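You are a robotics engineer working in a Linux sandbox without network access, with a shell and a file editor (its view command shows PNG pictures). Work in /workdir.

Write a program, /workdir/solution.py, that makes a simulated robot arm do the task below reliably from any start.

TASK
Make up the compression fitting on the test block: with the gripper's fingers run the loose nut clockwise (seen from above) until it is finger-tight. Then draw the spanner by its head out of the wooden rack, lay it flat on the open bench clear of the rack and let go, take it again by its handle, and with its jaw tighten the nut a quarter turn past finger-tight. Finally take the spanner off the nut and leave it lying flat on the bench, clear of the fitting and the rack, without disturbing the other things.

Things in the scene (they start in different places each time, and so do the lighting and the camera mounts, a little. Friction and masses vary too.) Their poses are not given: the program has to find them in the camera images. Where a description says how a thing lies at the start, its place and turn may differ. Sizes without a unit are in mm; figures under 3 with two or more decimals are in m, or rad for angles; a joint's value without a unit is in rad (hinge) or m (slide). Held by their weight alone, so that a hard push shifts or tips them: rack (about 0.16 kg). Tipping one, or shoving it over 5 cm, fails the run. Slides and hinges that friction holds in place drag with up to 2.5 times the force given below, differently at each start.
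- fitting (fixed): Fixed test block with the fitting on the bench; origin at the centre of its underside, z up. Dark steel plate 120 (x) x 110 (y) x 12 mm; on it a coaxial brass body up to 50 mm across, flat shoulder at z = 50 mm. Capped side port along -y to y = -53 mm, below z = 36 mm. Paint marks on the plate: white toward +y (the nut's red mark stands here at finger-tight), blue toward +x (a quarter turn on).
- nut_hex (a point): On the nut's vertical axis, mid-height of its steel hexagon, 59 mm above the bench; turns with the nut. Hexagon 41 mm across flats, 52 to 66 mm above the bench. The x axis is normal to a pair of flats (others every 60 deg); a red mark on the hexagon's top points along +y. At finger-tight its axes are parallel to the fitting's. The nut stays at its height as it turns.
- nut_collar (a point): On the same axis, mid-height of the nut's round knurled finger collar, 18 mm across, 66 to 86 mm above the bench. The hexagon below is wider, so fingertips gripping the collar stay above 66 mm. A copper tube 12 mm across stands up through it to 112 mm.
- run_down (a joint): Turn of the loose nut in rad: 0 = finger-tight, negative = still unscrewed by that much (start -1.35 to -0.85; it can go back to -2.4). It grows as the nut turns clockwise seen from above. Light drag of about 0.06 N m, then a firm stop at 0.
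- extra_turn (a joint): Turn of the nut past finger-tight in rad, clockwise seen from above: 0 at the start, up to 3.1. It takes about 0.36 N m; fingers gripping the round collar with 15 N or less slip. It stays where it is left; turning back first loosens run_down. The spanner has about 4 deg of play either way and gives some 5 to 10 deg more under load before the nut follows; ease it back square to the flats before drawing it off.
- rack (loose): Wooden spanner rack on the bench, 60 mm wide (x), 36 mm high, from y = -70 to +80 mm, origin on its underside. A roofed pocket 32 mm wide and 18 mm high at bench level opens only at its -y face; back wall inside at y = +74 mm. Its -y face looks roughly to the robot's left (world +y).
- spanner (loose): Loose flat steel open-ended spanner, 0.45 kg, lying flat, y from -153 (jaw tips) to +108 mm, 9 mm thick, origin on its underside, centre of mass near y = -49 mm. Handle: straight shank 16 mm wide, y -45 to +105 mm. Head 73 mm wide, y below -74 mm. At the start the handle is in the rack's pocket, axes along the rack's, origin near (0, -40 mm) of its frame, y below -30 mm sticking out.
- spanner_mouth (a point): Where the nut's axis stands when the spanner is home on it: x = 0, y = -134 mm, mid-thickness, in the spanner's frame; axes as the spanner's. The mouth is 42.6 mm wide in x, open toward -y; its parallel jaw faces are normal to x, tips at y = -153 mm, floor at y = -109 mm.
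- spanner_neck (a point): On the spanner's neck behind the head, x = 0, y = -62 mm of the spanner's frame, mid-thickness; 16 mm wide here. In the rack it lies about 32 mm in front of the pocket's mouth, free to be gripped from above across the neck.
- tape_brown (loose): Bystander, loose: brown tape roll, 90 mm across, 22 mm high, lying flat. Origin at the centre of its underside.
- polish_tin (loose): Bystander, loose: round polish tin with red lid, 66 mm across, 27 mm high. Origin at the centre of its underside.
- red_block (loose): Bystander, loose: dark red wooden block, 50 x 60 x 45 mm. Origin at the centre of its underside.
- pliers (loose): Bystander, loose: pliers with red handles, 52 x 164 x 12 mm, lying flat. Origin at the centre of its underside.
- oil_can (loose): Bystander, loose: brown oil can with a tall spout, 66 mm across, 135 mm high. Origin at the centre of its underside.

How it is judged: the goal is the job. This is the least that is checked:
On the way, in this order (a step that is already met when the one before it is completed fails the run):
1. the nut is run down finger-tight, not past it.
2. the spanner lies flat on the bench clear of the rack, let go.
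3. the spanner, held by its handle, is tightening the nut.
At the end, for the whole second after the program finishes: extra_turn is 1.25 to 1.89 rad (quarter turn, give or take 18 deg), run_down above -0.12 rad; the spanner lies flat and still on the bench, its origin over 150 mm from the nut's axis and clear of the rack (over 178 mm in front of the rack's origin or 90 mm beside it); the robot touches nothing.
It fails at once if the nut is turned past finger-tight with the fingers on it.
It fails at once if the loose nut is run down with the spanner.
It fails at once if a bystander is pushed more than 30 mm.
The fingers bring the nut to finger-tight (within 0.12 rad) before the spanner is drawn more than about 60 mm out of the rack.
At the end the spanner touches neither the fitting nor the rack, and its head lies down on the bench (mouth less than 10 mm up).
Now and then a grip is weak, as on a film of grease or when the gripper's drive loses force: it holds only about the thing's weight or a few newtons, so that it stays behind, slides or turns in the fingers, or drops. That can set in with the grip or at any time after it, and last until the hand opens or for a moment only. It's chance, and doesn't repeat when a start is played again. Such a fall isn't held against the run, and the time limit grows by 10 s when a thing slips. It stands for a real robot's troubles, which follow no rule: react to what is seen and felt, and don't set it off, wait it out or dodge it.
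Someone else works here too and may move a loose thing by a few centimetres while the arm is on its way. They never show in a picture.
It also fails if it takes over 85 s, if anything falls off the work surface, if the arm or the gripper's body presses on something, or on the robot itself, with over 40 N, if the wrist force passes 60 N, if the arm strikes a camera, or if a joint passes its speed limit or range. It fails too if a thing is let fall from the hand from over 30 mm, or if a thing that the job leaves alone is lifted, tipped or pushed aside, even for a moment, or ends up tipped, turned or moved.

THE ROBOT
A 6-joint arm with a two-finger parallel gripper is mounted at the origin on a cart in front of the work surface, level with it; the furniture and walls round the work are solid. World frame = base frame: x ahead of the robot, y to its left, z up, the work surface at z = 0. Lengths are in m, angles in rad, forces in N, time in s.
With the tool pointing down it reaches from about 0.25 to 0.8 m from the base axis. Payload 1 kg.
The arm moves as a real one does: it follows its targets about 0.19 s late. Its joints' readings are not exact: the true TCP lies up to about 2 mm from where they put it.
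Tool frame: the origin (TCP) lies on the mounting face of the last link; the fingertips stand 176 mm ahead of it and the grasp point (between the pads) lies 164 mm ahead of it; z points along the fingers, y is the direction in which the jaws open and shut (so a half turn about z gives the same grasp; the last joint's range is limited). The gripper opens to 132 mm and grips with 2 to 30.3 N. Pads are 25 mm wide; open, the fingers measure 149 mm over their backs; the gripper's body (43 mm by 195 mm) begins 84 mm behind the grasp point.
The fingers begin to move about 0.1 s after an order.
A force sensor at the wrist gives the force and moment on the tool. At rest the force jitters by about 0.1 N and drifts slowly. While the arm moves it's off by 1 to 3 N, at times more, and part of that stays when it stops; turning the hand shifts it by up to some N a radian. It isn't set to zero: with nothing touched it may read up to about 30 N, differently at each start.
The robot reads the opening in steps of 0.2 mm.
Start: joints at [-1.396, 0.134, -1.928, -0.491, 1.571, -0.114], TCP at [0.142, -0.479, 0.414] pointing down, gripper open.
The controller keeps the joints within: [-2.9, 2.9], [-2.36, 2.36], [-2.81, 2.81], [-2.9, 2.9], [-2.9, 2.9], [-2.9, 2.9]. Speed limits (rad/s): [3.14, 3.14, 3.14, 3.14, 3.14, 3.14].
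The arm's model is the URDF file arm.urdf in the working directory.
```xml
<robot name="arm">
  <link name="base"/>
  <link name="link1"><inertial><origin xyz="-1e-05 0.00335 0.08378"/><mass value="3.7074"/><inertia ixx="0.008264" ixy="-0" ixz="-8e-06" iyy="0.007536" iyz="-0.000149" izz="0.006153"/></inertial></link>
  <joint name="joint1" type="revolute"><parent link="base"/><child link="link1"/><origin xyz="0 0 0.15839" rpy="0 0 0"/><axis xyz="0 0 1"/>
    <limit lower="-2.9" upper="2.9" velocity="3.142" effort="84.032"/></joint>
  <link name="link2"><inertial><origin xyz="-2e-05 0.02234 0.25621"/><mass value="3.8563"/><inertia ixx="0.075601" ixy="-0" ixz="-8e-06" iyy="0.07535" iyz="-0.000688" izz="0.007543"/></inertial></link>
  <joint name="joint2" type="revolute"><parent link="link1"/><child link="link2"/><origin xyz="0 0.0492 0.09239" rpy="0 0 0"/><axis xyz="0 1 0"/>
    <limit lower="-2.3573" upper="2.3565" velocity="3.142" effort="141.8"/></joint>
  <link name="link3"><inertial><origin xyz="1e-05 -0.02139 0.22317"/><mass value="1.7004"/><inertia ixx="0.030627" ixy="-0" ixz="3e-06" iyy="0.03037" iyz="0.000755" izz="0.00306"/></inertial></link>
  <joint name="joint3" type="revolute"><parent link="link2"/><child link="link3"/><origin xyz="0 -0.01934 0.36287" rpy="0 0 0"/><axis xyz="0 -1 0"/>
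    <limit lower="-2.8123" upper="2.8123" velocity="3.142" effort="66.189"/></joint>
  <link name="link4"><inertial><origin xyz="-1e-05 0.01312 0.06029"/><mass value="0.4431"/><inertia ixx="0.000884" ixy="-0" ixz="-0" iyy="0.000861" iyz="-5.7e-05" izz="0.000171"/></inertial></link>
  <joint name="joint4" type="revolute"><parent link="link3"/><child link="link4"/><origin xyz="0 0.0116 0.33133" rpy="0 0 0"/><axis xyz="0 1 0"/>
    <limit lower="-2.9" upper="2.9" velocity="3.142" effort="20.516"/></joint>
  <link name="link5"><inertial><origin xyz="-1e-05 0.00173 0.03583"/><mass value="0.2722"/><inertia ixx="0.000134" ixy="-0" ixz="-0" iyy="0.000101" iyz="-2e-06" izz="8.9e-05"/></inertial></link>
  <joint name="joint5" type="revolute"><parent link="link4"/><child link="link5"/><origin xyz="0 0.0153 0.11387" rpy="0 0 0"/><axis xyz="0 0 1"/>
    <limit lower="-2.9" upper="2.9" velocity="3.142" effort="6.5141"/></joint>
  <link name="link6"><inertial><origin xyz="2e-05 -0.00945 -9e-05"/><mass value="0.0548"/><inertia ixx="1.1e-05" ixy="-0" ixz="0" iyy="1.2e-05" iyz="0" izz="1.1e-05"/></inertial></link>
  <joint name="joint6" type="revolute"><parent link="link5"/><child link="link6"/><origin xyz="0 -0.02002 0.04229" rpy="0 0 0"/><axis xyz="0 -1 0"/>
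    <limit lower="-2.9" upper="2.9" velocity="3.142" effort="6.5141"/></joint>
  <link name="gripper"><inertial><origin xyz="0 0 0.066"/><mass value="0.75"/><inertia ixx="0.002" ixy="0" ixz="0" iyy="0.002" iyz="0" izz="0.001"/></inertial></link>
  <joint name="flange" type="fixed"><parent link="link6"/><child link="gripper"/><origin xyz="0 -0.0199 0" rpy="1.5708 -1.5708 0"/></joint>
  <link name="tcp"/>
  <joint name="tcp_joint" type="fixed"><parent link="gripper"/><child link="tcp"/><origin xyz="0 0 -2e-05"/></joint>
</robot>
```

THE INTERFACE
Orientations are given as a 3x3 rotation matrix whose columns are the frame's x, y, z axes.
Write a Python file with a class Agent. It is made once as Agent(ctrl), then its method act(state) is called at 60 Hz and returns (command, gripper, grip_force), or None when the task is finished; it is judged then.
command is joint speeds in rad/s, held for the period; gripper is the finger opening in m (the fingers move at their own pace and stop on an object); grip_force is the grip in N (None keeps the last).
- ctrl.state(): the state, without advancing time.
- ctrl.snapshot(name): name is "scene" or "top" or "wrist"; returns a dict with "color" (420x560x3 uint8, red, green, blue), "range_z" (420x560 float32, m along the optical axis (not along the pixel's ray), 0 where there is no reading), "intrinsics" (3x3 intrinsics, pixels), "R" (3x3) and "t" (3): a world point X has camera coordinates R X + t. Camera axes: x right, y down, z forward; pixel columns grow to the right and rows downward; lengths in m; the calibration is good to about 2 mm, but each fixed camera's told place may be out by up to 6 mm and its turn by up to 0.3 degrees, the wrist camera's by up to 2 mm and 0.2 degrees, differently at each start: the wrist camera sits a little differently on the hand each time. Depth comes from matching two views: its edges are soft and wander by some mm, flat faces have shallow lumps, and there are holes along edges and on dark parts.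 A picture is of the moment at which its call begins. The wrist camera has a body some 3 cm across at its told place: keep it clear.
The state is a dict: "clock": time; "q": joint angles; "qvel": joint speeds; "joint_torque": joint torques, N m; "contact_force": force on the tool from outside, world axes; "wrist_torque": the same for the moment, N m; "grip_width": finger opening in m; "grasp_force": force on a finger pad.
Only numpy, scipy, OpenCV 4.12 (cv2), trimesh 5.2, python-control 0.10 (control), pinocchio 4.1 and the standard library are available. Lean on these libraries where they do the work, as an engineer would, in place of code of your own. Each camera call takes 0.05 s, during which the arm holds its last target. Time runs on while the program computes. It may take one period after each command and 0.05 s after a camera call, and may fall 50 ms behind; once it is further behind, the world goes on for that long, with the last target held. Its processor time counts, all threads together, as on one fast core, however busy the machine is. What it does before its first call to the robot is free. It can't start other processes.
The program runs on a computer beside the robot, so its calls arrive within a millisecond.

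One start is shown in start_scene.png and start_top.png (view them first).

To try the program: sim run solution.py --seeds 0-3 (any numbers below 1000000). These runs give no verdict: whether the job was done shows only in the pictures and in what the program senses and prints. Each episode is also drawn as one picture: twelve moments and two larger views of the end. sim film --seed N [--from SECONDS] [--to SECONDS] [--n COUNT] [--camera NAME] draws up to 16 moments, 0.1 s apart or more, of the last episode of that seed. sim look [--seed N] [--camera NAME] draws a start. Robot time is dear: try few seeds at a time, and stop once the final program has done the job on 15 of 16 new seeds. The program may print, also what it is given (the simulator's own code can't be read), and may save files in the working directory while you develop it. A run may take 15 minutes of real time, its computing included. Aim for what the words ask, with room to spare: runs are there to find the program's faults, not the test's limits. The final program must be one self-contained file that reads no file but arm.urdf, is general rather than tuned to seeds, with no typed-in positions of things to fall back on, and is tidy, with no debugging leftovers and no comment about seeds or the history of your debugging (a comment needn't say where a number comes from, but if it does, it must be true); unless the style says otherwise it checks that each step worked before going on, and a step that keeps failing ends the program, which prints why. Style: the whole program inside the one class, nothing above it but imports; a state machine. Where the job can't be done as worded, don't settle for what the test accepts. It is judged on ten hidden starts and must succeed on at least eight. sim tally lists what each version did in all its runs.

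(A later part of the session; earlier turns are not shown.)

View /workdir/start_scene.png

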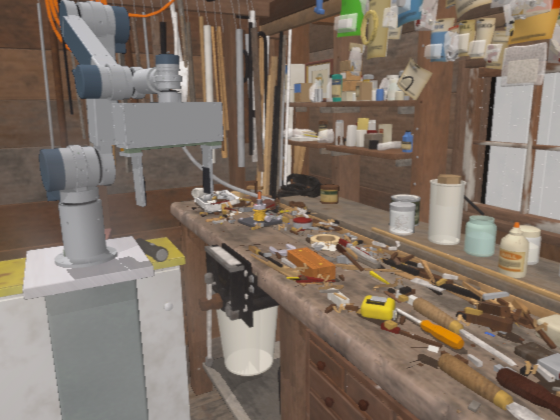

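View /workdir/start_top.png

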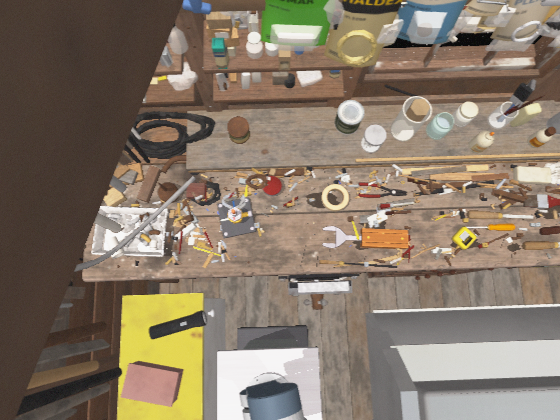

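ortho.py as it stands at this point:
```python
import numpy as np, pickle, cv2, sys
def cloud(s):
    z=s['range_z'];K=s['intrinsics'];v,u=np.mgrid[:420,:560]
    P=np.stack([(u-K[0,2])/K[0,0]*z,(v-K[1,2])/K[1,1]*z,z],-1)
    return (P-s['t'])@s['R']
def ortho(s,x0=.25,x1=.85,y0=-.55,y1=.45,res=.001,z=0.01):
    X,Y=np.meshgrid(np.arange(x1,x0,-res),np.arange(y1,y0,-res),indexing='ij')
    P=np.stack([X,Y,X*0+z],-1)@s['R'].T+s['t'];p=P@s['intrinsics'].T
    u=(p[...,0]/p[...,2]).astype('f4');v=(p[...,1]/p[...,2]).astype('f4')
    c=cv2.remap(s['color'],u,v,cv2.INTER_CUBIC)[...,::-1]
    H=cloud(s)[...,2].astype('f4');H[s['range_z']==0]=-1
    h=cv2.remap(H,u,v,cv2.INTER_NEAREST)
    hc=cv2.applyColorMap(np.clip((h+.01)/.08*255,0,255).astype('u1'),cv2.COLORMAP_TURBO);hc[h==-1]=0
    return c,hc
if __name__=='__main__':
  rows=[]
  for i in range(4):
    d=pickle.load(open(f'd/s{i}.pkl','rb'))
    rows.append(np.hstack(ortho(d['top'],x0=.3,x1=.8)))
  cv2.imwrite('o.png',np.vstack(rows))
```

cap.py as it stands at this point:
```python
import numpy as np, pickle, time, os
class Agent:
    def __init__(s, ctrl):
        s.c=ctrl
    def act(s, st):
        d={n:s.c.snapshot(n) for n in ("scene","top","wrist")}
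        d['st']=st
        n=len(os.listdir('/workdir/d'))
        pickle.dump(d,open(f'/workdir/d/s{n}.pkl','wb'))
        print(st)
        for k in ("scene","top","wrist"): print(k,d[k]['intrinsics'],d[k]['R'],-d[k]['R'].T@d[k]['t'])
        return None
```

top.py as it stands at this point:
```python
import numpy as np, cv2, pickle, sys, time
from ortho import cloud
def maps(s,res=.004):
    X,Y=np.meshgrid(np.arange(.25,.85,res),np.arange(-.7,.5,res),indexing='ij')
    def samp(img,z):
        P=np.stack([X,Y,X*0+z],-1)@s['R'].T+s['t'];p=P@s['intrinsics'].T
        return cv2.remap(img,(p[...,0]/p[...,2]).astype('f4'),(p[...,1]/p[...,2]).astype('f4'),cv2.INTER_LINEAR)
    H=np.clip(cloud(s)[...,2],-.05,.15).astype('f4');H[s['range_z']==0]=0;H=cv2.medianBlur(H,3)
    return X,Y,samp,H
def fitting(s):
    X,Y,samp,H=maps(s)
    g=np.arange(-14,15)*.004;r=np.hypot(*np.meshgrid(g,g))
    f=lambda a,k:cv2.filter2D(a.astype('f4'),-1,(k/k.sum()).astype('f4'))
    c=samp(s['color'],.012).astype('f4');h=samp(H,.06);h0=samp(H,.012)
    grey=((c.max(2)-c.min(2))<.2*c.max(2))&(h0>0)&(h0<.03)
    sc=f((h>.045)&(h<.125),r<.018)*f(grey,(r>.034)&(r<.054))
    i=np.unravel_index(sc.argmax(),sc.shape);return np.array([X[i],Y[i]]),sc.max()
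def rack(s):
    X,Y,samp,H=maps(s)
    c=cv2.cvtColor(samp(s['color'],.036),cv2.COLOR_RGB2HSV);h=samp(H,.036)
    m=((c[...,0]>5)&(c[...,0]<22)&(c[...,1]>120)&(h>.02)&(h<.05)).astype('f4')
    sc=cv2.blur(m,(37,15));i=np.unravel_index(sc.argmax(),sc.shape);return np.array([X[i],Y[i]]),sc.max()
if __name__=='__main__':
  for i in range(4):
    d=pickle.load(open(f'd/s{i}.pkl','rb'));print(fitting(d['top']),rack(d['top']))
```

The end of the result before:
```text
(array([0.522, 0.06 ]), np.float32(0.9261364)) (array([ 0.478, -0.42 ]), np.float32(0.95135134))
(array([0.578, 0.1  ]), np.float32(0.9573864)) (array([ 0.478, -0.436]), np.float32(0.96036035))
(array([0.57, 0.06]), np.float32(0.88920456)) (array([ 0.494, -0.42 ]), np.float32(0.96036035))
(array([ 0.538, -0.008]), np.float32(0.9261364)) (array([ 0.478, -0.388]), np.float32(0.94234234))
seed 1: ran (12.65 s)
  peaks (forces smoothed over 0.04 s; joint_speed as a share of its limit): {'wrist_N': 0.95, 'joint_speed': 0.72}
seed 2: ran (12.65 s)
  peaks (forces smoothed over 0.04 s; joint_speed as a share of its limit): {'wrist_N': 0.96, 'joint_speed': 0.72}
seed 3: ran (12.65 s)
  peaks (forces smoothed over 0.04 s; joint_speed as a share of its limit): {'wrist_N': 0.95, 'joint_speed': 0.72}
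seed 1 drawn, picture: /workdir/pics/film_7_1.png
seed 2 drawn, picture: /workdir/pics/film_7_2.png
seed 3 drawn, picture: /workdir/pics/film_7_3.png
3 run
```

```bash
cd /workdir; cat > v.py <<'E'
import pickle,cv2,numpy as np
from ortho import cloud
rows=[]
for k in ['sp_hi','sp_lo','n_hi','n_lo']:
    rows.append(np.hstack([pickle.load(open(f'd/e{i}.pkl','rb'))[k]['wrist']['color'][...,::-1] for i in range(3)]))
cv2.imwrite('o.png',np.vstack(rows))
rows=[]
for k in ['sp_hi','sp_lo','n_hi','n_lo']:
    r=[]
    for i in range(3):
        s=pickle.load(open(f'd/e{i}.pkl','rb'))[k]['wrist'];h=cloud(s)[...,2]
        hc=cv2.applyColorMap(np.clip((h+.01)/(.05 if k[0]=='s' else .12)*255,0,255).astype('u1'),cv2.COLORMAP_TURBO);hc[s['range_z']==0]=0;r.append(hc)
    rows.append(np.hstack(r))
cv2.imwrite('o2.png',np.vstack(rows))
np.set_printoptions(precision=4,suppress=True,linewidth=200)
L=pickle.load(open('d/e0.pkl','rb'))['log']
for l in L[::12]:print(l[0].round(2),l[1:5],((l[5:9]-l[1:5])*1000).round(1),(l[9:12]-L[0,9:12]).round(1),(l[12:15]-L[0,12:15]).round(3),l[15])
E
python3 v.py; python3 -c "import matplotlib"
```

View /workdir/o.png

View /workdir/o2.png

```text
0.0 [ 0.1423 -0.4787  0.2373 -1.282 ] [-0. -0.  0. -0.] [0. 0. 0.] [0. 0. 0.] 0.131824
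0.25 [ 0.1445 -0.4779  0.2369 -1.2638] [ -2.1  -1.1   0.6 -18.3] [ 0.1 -0.3  0.3] [ 0.004 -0.002 -0.003] 0.131824
0.45 [ 0.1558 -0.4736  0.2346 -1.1689] [-11.5  -5.6   3.3 -88.3] [ 0.1 -0.5 -0.4] [-0.     0.017 -0.003] 0.131824
0.65 [ 0.1802 -0.4644  0.2298 -0.9654] [ -23.6   -9.9    6.1 -190.7] [-1.   0.8  0.1] [ 0.011  0.021 -0.019] 0.131824
0.85 [ 0.2176 -0.4504  0.2225 -0.6536] [ -36.6  -15.2   10.9 -299.7] [-0.1 -0.3  0.3] [ 0.077  0.04  -0.013] 0.131824
1.05 [ 0.265  -0.4325  0.2131 -0.2579] [ -47.1  -19.5   12.9 -388.5] [-0.1 -0.8  0.4] [ 0.105  0.084 -0.027] 0.131824
1.25 [ 0.3176 -0.4127  0.2028  0.1815] [ -54.   -19.8   11.4 -439.3] [-0.4 -0.7 -1.2] [ 0.185  0.156 -0.05 ] 0.131824
1.45 [ 0.3697 -0.393   0.1925  0.6169] [ -54.5  -20.1   11.4 -443.1] [ 0.2  0.7 -2. ] [ 0.188  0.246 -0.079] 0.131824
1.65 [ 0.4158 -0.3757  0.1834  1.0011] [ -49.1  -18.1   10.4 -399.3] [-0.3  0.3 -0.3] [ 0.158  0.322 -0.086] 0.131824
1.85 [ 0.4511 -0.3624  0.1765  1.296 ] [ -38.9  -14.1    8.4 -315.4] [ 0.5  0.4 -0.8] [ 0.116  0.381 -0.108] 0.131824
2.05 [ 0.4732 -0.3541  0.1721  1.4806] [ -25.7   -9.1    6.  -207.7] [ 0.4 -0.5  0.1] [ 0.054  0.407 -0.117] 0.131824
2.25 [ 0.4826 -0.3505  0.1703  1.5595] [ -12.3   -4.4    3.8 -100.5] [-0.8 -0.4  0.2] [ 0.033  0.415 -0.11 ] 0.131824
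2.45 [ 0.484  -0.35    0.17    1.5708] [ -3.4  -1.    2.  -26.4] [-0.3  0.1 -0.2] [-0.012  0.443 -0.101] 0.131824
2.65 [ 0.484  -0.35    0.17    1.5708] [-0.4 -0.6  1.4 -4.6] [-0.1  0.1 -0.2] [-0.017  0.437 -0.113] 0.131824
2.85 [ 0.484  -0.35    0.17    1.5708] [ 0.2 -0.6  1.1 -0.9] [-0.2  0.1  0. ] [-0.009  0.455 -0.12 ] 0.131824
3.1 [ 0.484  -0.3493  0.1675  1.5708] [ 0.4 -1.2  3.5 -0.1] [-0.2  0.1 -0.1] [-0.01   0.446 -0.113] 0.131824
3.3 [ 0.484  -0.3407  0.139   1.5708] [ 2.4 -9.9 29.7  1.4] [ 0.3 -0.9  1.2] [-0.053  0.422 -0.108] 0.131824
3.5 [ 0.484  -0.3273  0.0942  1.5708] [  2.2 -14.7  45.2   1.1] [-0.4  0.2  0.7] [-0.021  0.446 -0.112] 0.131824
3.7 [ 0.484  -0.3203  0.071   1.5708] [ 1.7 -9.  26.9  1.7] [-0.  -0.8  0. ] [-0.015  0.445 -0.105] 0.131824
3.9 [ 0.484  -0.32    0.07    1.5708] [ 1.1 -2.1  5.3  1.6] [-0.3  0.4 -0.1] [-0.011  0.438 -0.121] 0.131824
4.1 [ 0.484  -0.32    0.07    1.5708] [ 1.2 -1.3  2.5  0.4] [-0.  -0.2  0.1] [-0.01   0.453 -0.11 ] 0.131824
4.3 [ 0.484  -0.32    0.07    1.5708] [ 0.9 -0.9  1.6  0. ] [ 0.1 -0.1  0.1] [-0.023  0.441 -0.11 ] 0.131824
4.55 [ 0.4858 -0.3112  0.0841  1.5708] [ -0.9  -8.9 -13.1  -0.4] [ 0.  -0.   0.2] [-0.024  0.443 -0.121] 0.131824
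4.75 [ 0.4907 -0.2863  0.1239  1.5708] [ -4.9 -22.7 -39.   -1.4] [ 0.3 -0.3 -0.3] [-0.053  0.452 -0.112] 0.131824
4.95 [ 0.4939 -0.2707  0.1489  1.5708] [ -2.1 -17.  -26.5   0.3] [-0.2  0.1 -0.4] [-0.011  0.447 -0.116] 0.131824
5.15 [ 0.4945 -0.2682  0.1499  1.5708] [-0.4 -4.8 -5.1  1.7] [-0.6 -0.2  0.1] [ 0.008  0.461 -0.12 ] 0.131824
5.35 [ 0.5014 -0.2419  0.149   1.5708] [ -5.6 -25.3   0.3  -1.7] [-0.3 -0.4 -0.1] [-0.073  0.44  -0.108] 0.131824
5.55 [ 0.5178 -0.1792  0.1469  1.5708] [-14.9 -59.2   2.1  -3.5] [-1.4 -0.3  0.2] [-0.064  0.456 -0.113] 0.131824
5.75 [ 0.5393 -0.0973  0.144   1.5708] [-19.7 -80.5   3.   -3.2] [ 0.7 -0.9  0. ] [-0.055  0.451 -0.116] 0.131824
5.95 [ 0.5581 -0.0253  0.1416  1.5708] [-18.8 -73.9   4.4  -0.7] [-1.  -0.1 -0.9] [-0.011  0.455 -0.112] 0.131824
6.15 [0.5683 0.0135 0.1402 1.5708] [-11.4 -43.4   3.8   2.6] [-0.3  1.9 -0.2] [ 0.035  0.443 -0.106] 0.131824
6.35 [0.57   0.02   0.14   1.5708] [ -3.7 -10.8   2.5   4. ] [-0.2  2.2  0. ] [ 0.024  0.434 -0.103] 0.131824
6.55 [0.57   0.02   0.14   1.5708] [-0.3 -1.9  1.5  0.3] [ 0.1  0.  -0.2] [-0.013  0.445 -0.102] 0.131824
6.75 [0.57   0.02   0.14   1.5708] [ 0.4 -1.   1.1 -1.3] [-0.1  0.1 -0.1] [-0.03   0.444 -0.105] 0.131824
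7.0 [0.57   0.0196 0.1384 1.5708] [ 0.7  0.   2.5 -0.5] [-0.1  0.1 -0. ] [-0.018  0.436 -0.106] 0.131824
7.2 [0.57   0.0153 0.1198 1.5708] [ 1.7  4.3 18.8 -0.4] [-0.2 -0.2  0.5] [-0.017  0.45  -0.113] 0.131824
7.4 [0.57   0.0086 0.0907 1.5708] [ 2.4  9.  29.7  4.2] [-0.5  0.1 -0.2] [-0.004  0.459 -0.109] 0.131824
7.6 [0.57   0.0051 0.0756 1.5708] [ 1.6  6.4 17.5  3.5] [ 0.3 -0.3  0.5] [-0.044  0.445 -0.114] 0.131824
7.8 [0.57   0.005  0.075  1.5708] [0.9 2.  3.5 1.7] [-0.5  0.   0. ] [-0.025  0.444 -0.104] 0.131824
8.0 [0.57   0.005  0.075  1.5708] [1.3 0.4 1.9 0.5] [-0.1 -0.1  0.2] [-0.016  0.446 -0.115] 0.131824
8.2 [0.57   0.005  0.075  1.5708] [1.  0.  1.3 0.1] [-0.1  0.   0.3] [-0.031  0.437 -0.114] 0.131824
8.45 [0.57   0.012  0.075  1.5708] [ 0.9 -7.   1.   0. ] [-0.1 -0.   0. ] [-0.012  0.441 -0.119] 0.131824
8.65 [0.57   0.0346 0.075  1.5708] [  0.7 -23.8   0.7  -5.4] [ 0.1 -0.8 -0. ] [-0.053  0.439 -0.117] 0.131824
8.85 [0.57   0.0554 0.075  1.5708] [ -0.5 -21.4  -0.3  -1.3] [-0.6 -0.1  0.4] [-0.021  0.44  -0.114] 0.131824
9.05 [0.57   0.06   0.075  1.5708] [ 0.1 -6.2  0.3  1.7] [-0.2 -0.1  0.3] [ 0.001  0.437 -0.12 ] 0.131824
9.25 [0.57   0.06   0.075  1.5708] [ 0.6 -0.8  0.7  0.6] [-0.1  0.  -0.1] [-0.007  0.448 -0.126] 0.131824
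9.45 [0.57   0.06   0.075  1.5708] [ 0.8 -0.4  0.8 -0.5] [-0.3 -0.  -0.2] [-0.031  0.434 -0.125] 0.131824
9.7 [0.57   0.06   0.075  1.5584] [ 0.8 -0.2  0.9 12. ] [-0.2 -0.2  0.1] [-0.018  0.441 -0.118] 0.131824
9.9 [0.57   0.06   0.075  1.3843] [  0.8  -0.    0.9 153.5] [-0.2 -0.3 -0. ] [-0.012  0.447 -0.115] 0.09378600000000001
10.1 [0.57   0.06   0.075  0.9873] [  0.8  -0.    0.9 362.5] [ 0.3 -0.6 -0.3] [ 0.018  0.435 -0.118] 0.046816
10.3 [0.57   0.06   0.075  0.5062] [  0.8  -0.    0.9 465.7] [ 0.7 -0.7 -0.9] [ 0.109  0.391 -0.104] 0.04004
10.5 [0.57   0.06   0.075  0.1404] [  0.8  -0.    0.9 383.7] [-0.3  0.1  0.6] [ 0.176  0.318 -0.095] 0.04004
10.7 [0.57   0.06   0.075  0.0047] [  0.8  -0.    0.9 176.8] [ 0.6  1.4 -0.1] [ 0.173  0.239 -0.064] 0.04004
10.9 [0.57  0.06  0.075 0.   ] [ 0.8 -0.   0.9 35.7] [-0.  -0.1  0.6] [ 0.186  0.2   -0.053] 0.04004
11.1 [0.57  0.06  0.075 0.   ] [ 0.8 -0.   0.9  5.2] [-0.2 -0.  -0. ] [ 0.197  0.197 -0.053] 0.04004
```

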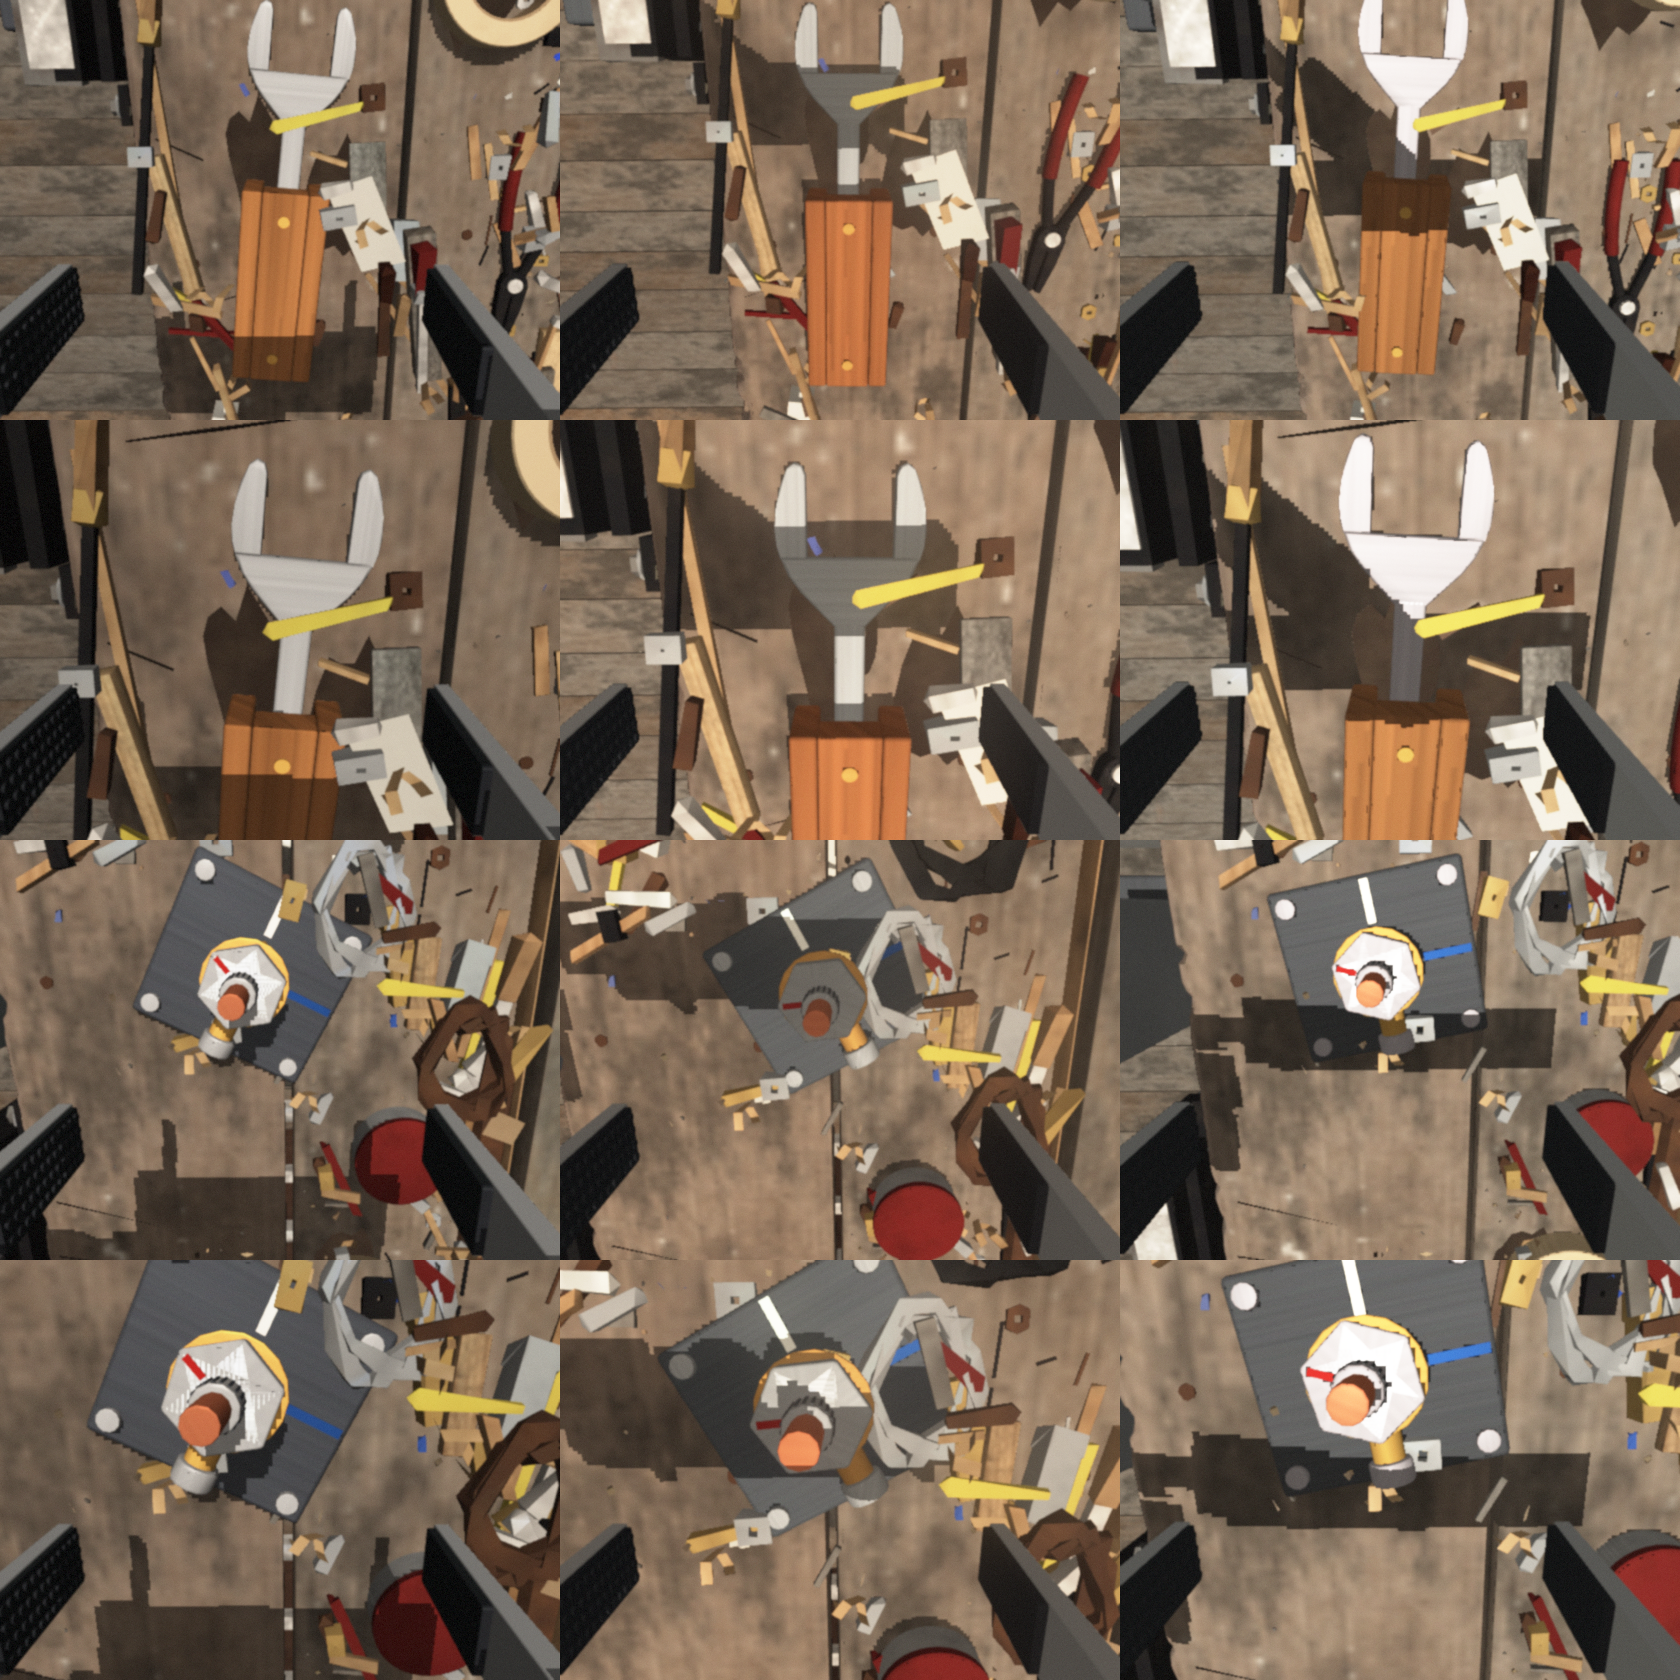

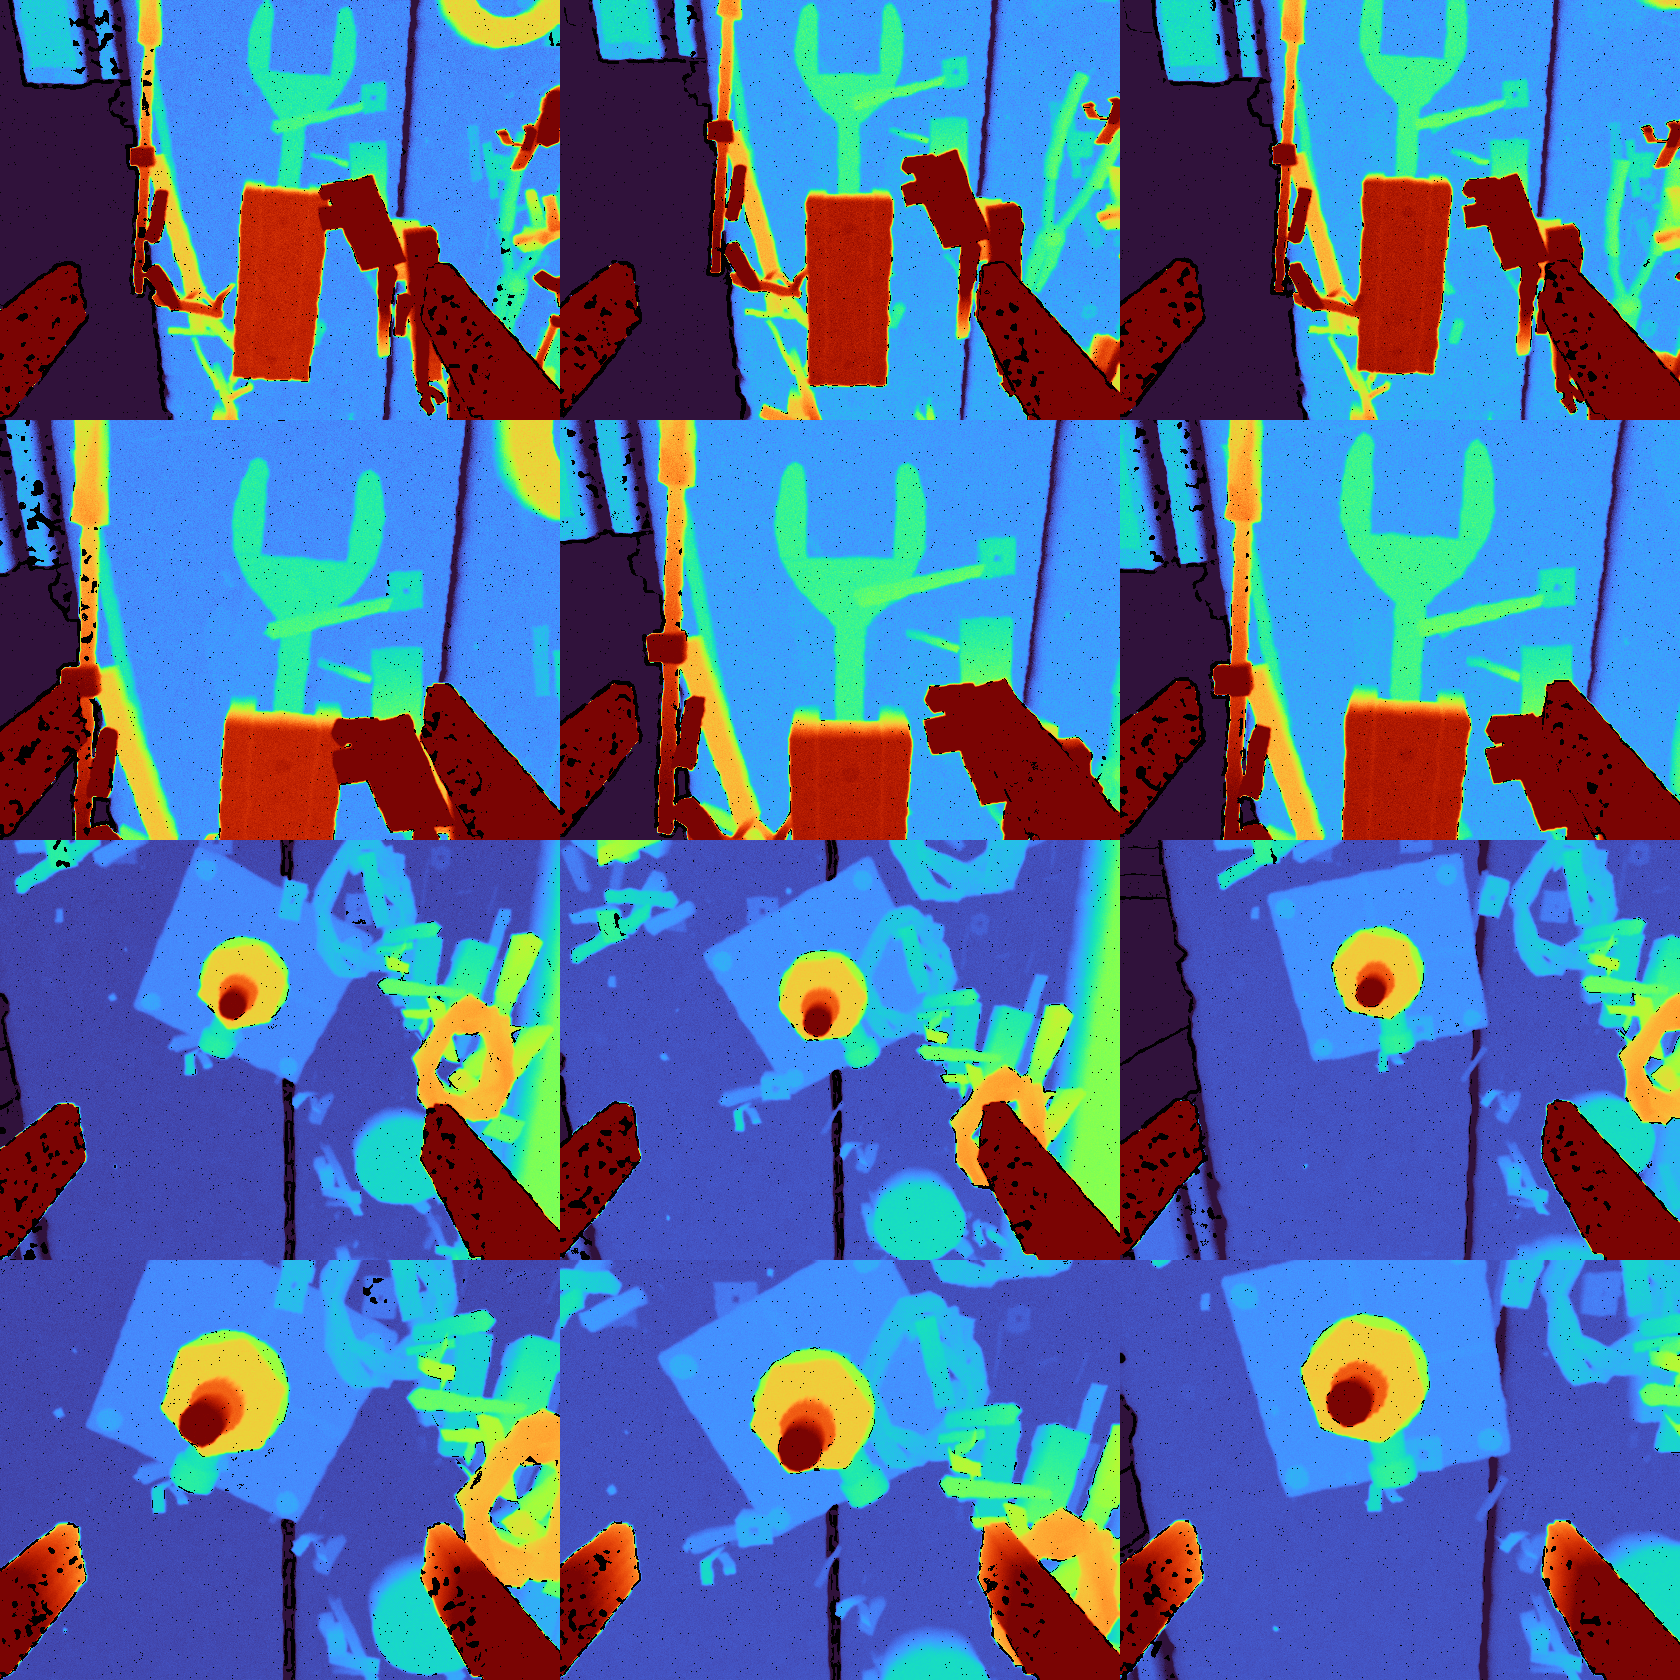

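```bash
cd /workdir; cat > cap.py <<'E'
import numpy as np, pickle, os
class Agent:
    def __init__(s, ctrl):
        s.c=ctrl
    def act(s, st):
        n=len([f for f in os.listdir('/workdir/d') if f[0]=='s'])
        pickle.dump({'top':s.c.snapshot('top')},open(f'/workdir/d/s{n}.pkl','wb'))
E
sim run cap.py --seeds 4-15 >/dev/null; cat > v2.py <<'E'
import pickle,cv2,numpy as np
from ortho import *
from top import *
ims=[]
for i in range(16):
    d=pickle.load(open(f'd/s{i}.pkl','rb'))['top'];print(fitting(d),rack(d))
    ims.append(ortho(d,.36,.76,-.55,.25,.0016)[0])
cv2.imwrite('o.png',np.vstack([np.hstack(ims[i:i+4]) for i in range(0,16,4)]))
e=pickle.load(open('d/e2.pkl','rb'))
s=e['sp_lo']['wrist'];H=cloud(s)[...,2];print(np.median(H[100:150,80:130]),np.median(H[130:150,260:300]))
P=e['sp_lo']['P'];z=np.median(H[130:150,260:300])
a=ortho(s,P[0]-.05,P[0]+.07,P[1]-.04,P[1]+.13,.0002,z)
s=e['n_lo']['wrist'];P=e['n_lo']['P']
b=ortho(s,P[0]-.06,P[0]+.06,P[1]-.03,P[1]+.14,.0002,.068)
cv2.imwrite('o2.png',np.vstack([np.hstack(a)[:,:1700],np.hstack(b)[:,:1700],np.pad(np.hstack([e[k]['wrist']['color'][...,::-1] for k in('n_at','n_at0')]),((0,0),(0,580),(0,0)))]))
E
python3 v2.py
```

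View /workdir/o.png

View /workdir/o2.png

```text
(array([0.522, 0.06 ]), np.float32(0.9261364)) (array([ 0.478, -0.42 ]), np.float32(0.95135134))
(array([0.578, 0.1  ]), np.float32(0.9573864)) (array([ 0.478, -0.436]), np.float32(0.96036035))
(array([0.57, 0.06]), np.float32(0.88920456)) (array([ 0.494, -0.42 ]), np.float32(0.96036035))
(array([ 0.538, -0.008]), np.float32(0.9261364)) (array([ 0.478, -0.388]), np.float32(0.94234234))
(array([0.522, 0.072]), np.float32(0.9155139)) (array([ 0.478, -0.324]), np.float32(0.8972973))
(array([0.582, 0.064]), np.float32(0.84375)) (array([ 0.486, -0.504]), np.float32(0.83063066))
(array([0.614, 0.104]), np.float32(0.7698864)) (array([ 0.486, -0.428]), np.float32(0.9441441))
Traceback (most recent call last):
  File "/workdir/v2.py", line 6, in <module>
    d=pickle.load(open(f'd/s{i}.pkl','rb'))['top'];print(fitting(d),rack(d))
                  ~~~~^^^^^^^^^^^^^^^^^^^^
FileNotFoundError: [Errno 2] No such file or directory: 'd/s7.pkl'
```

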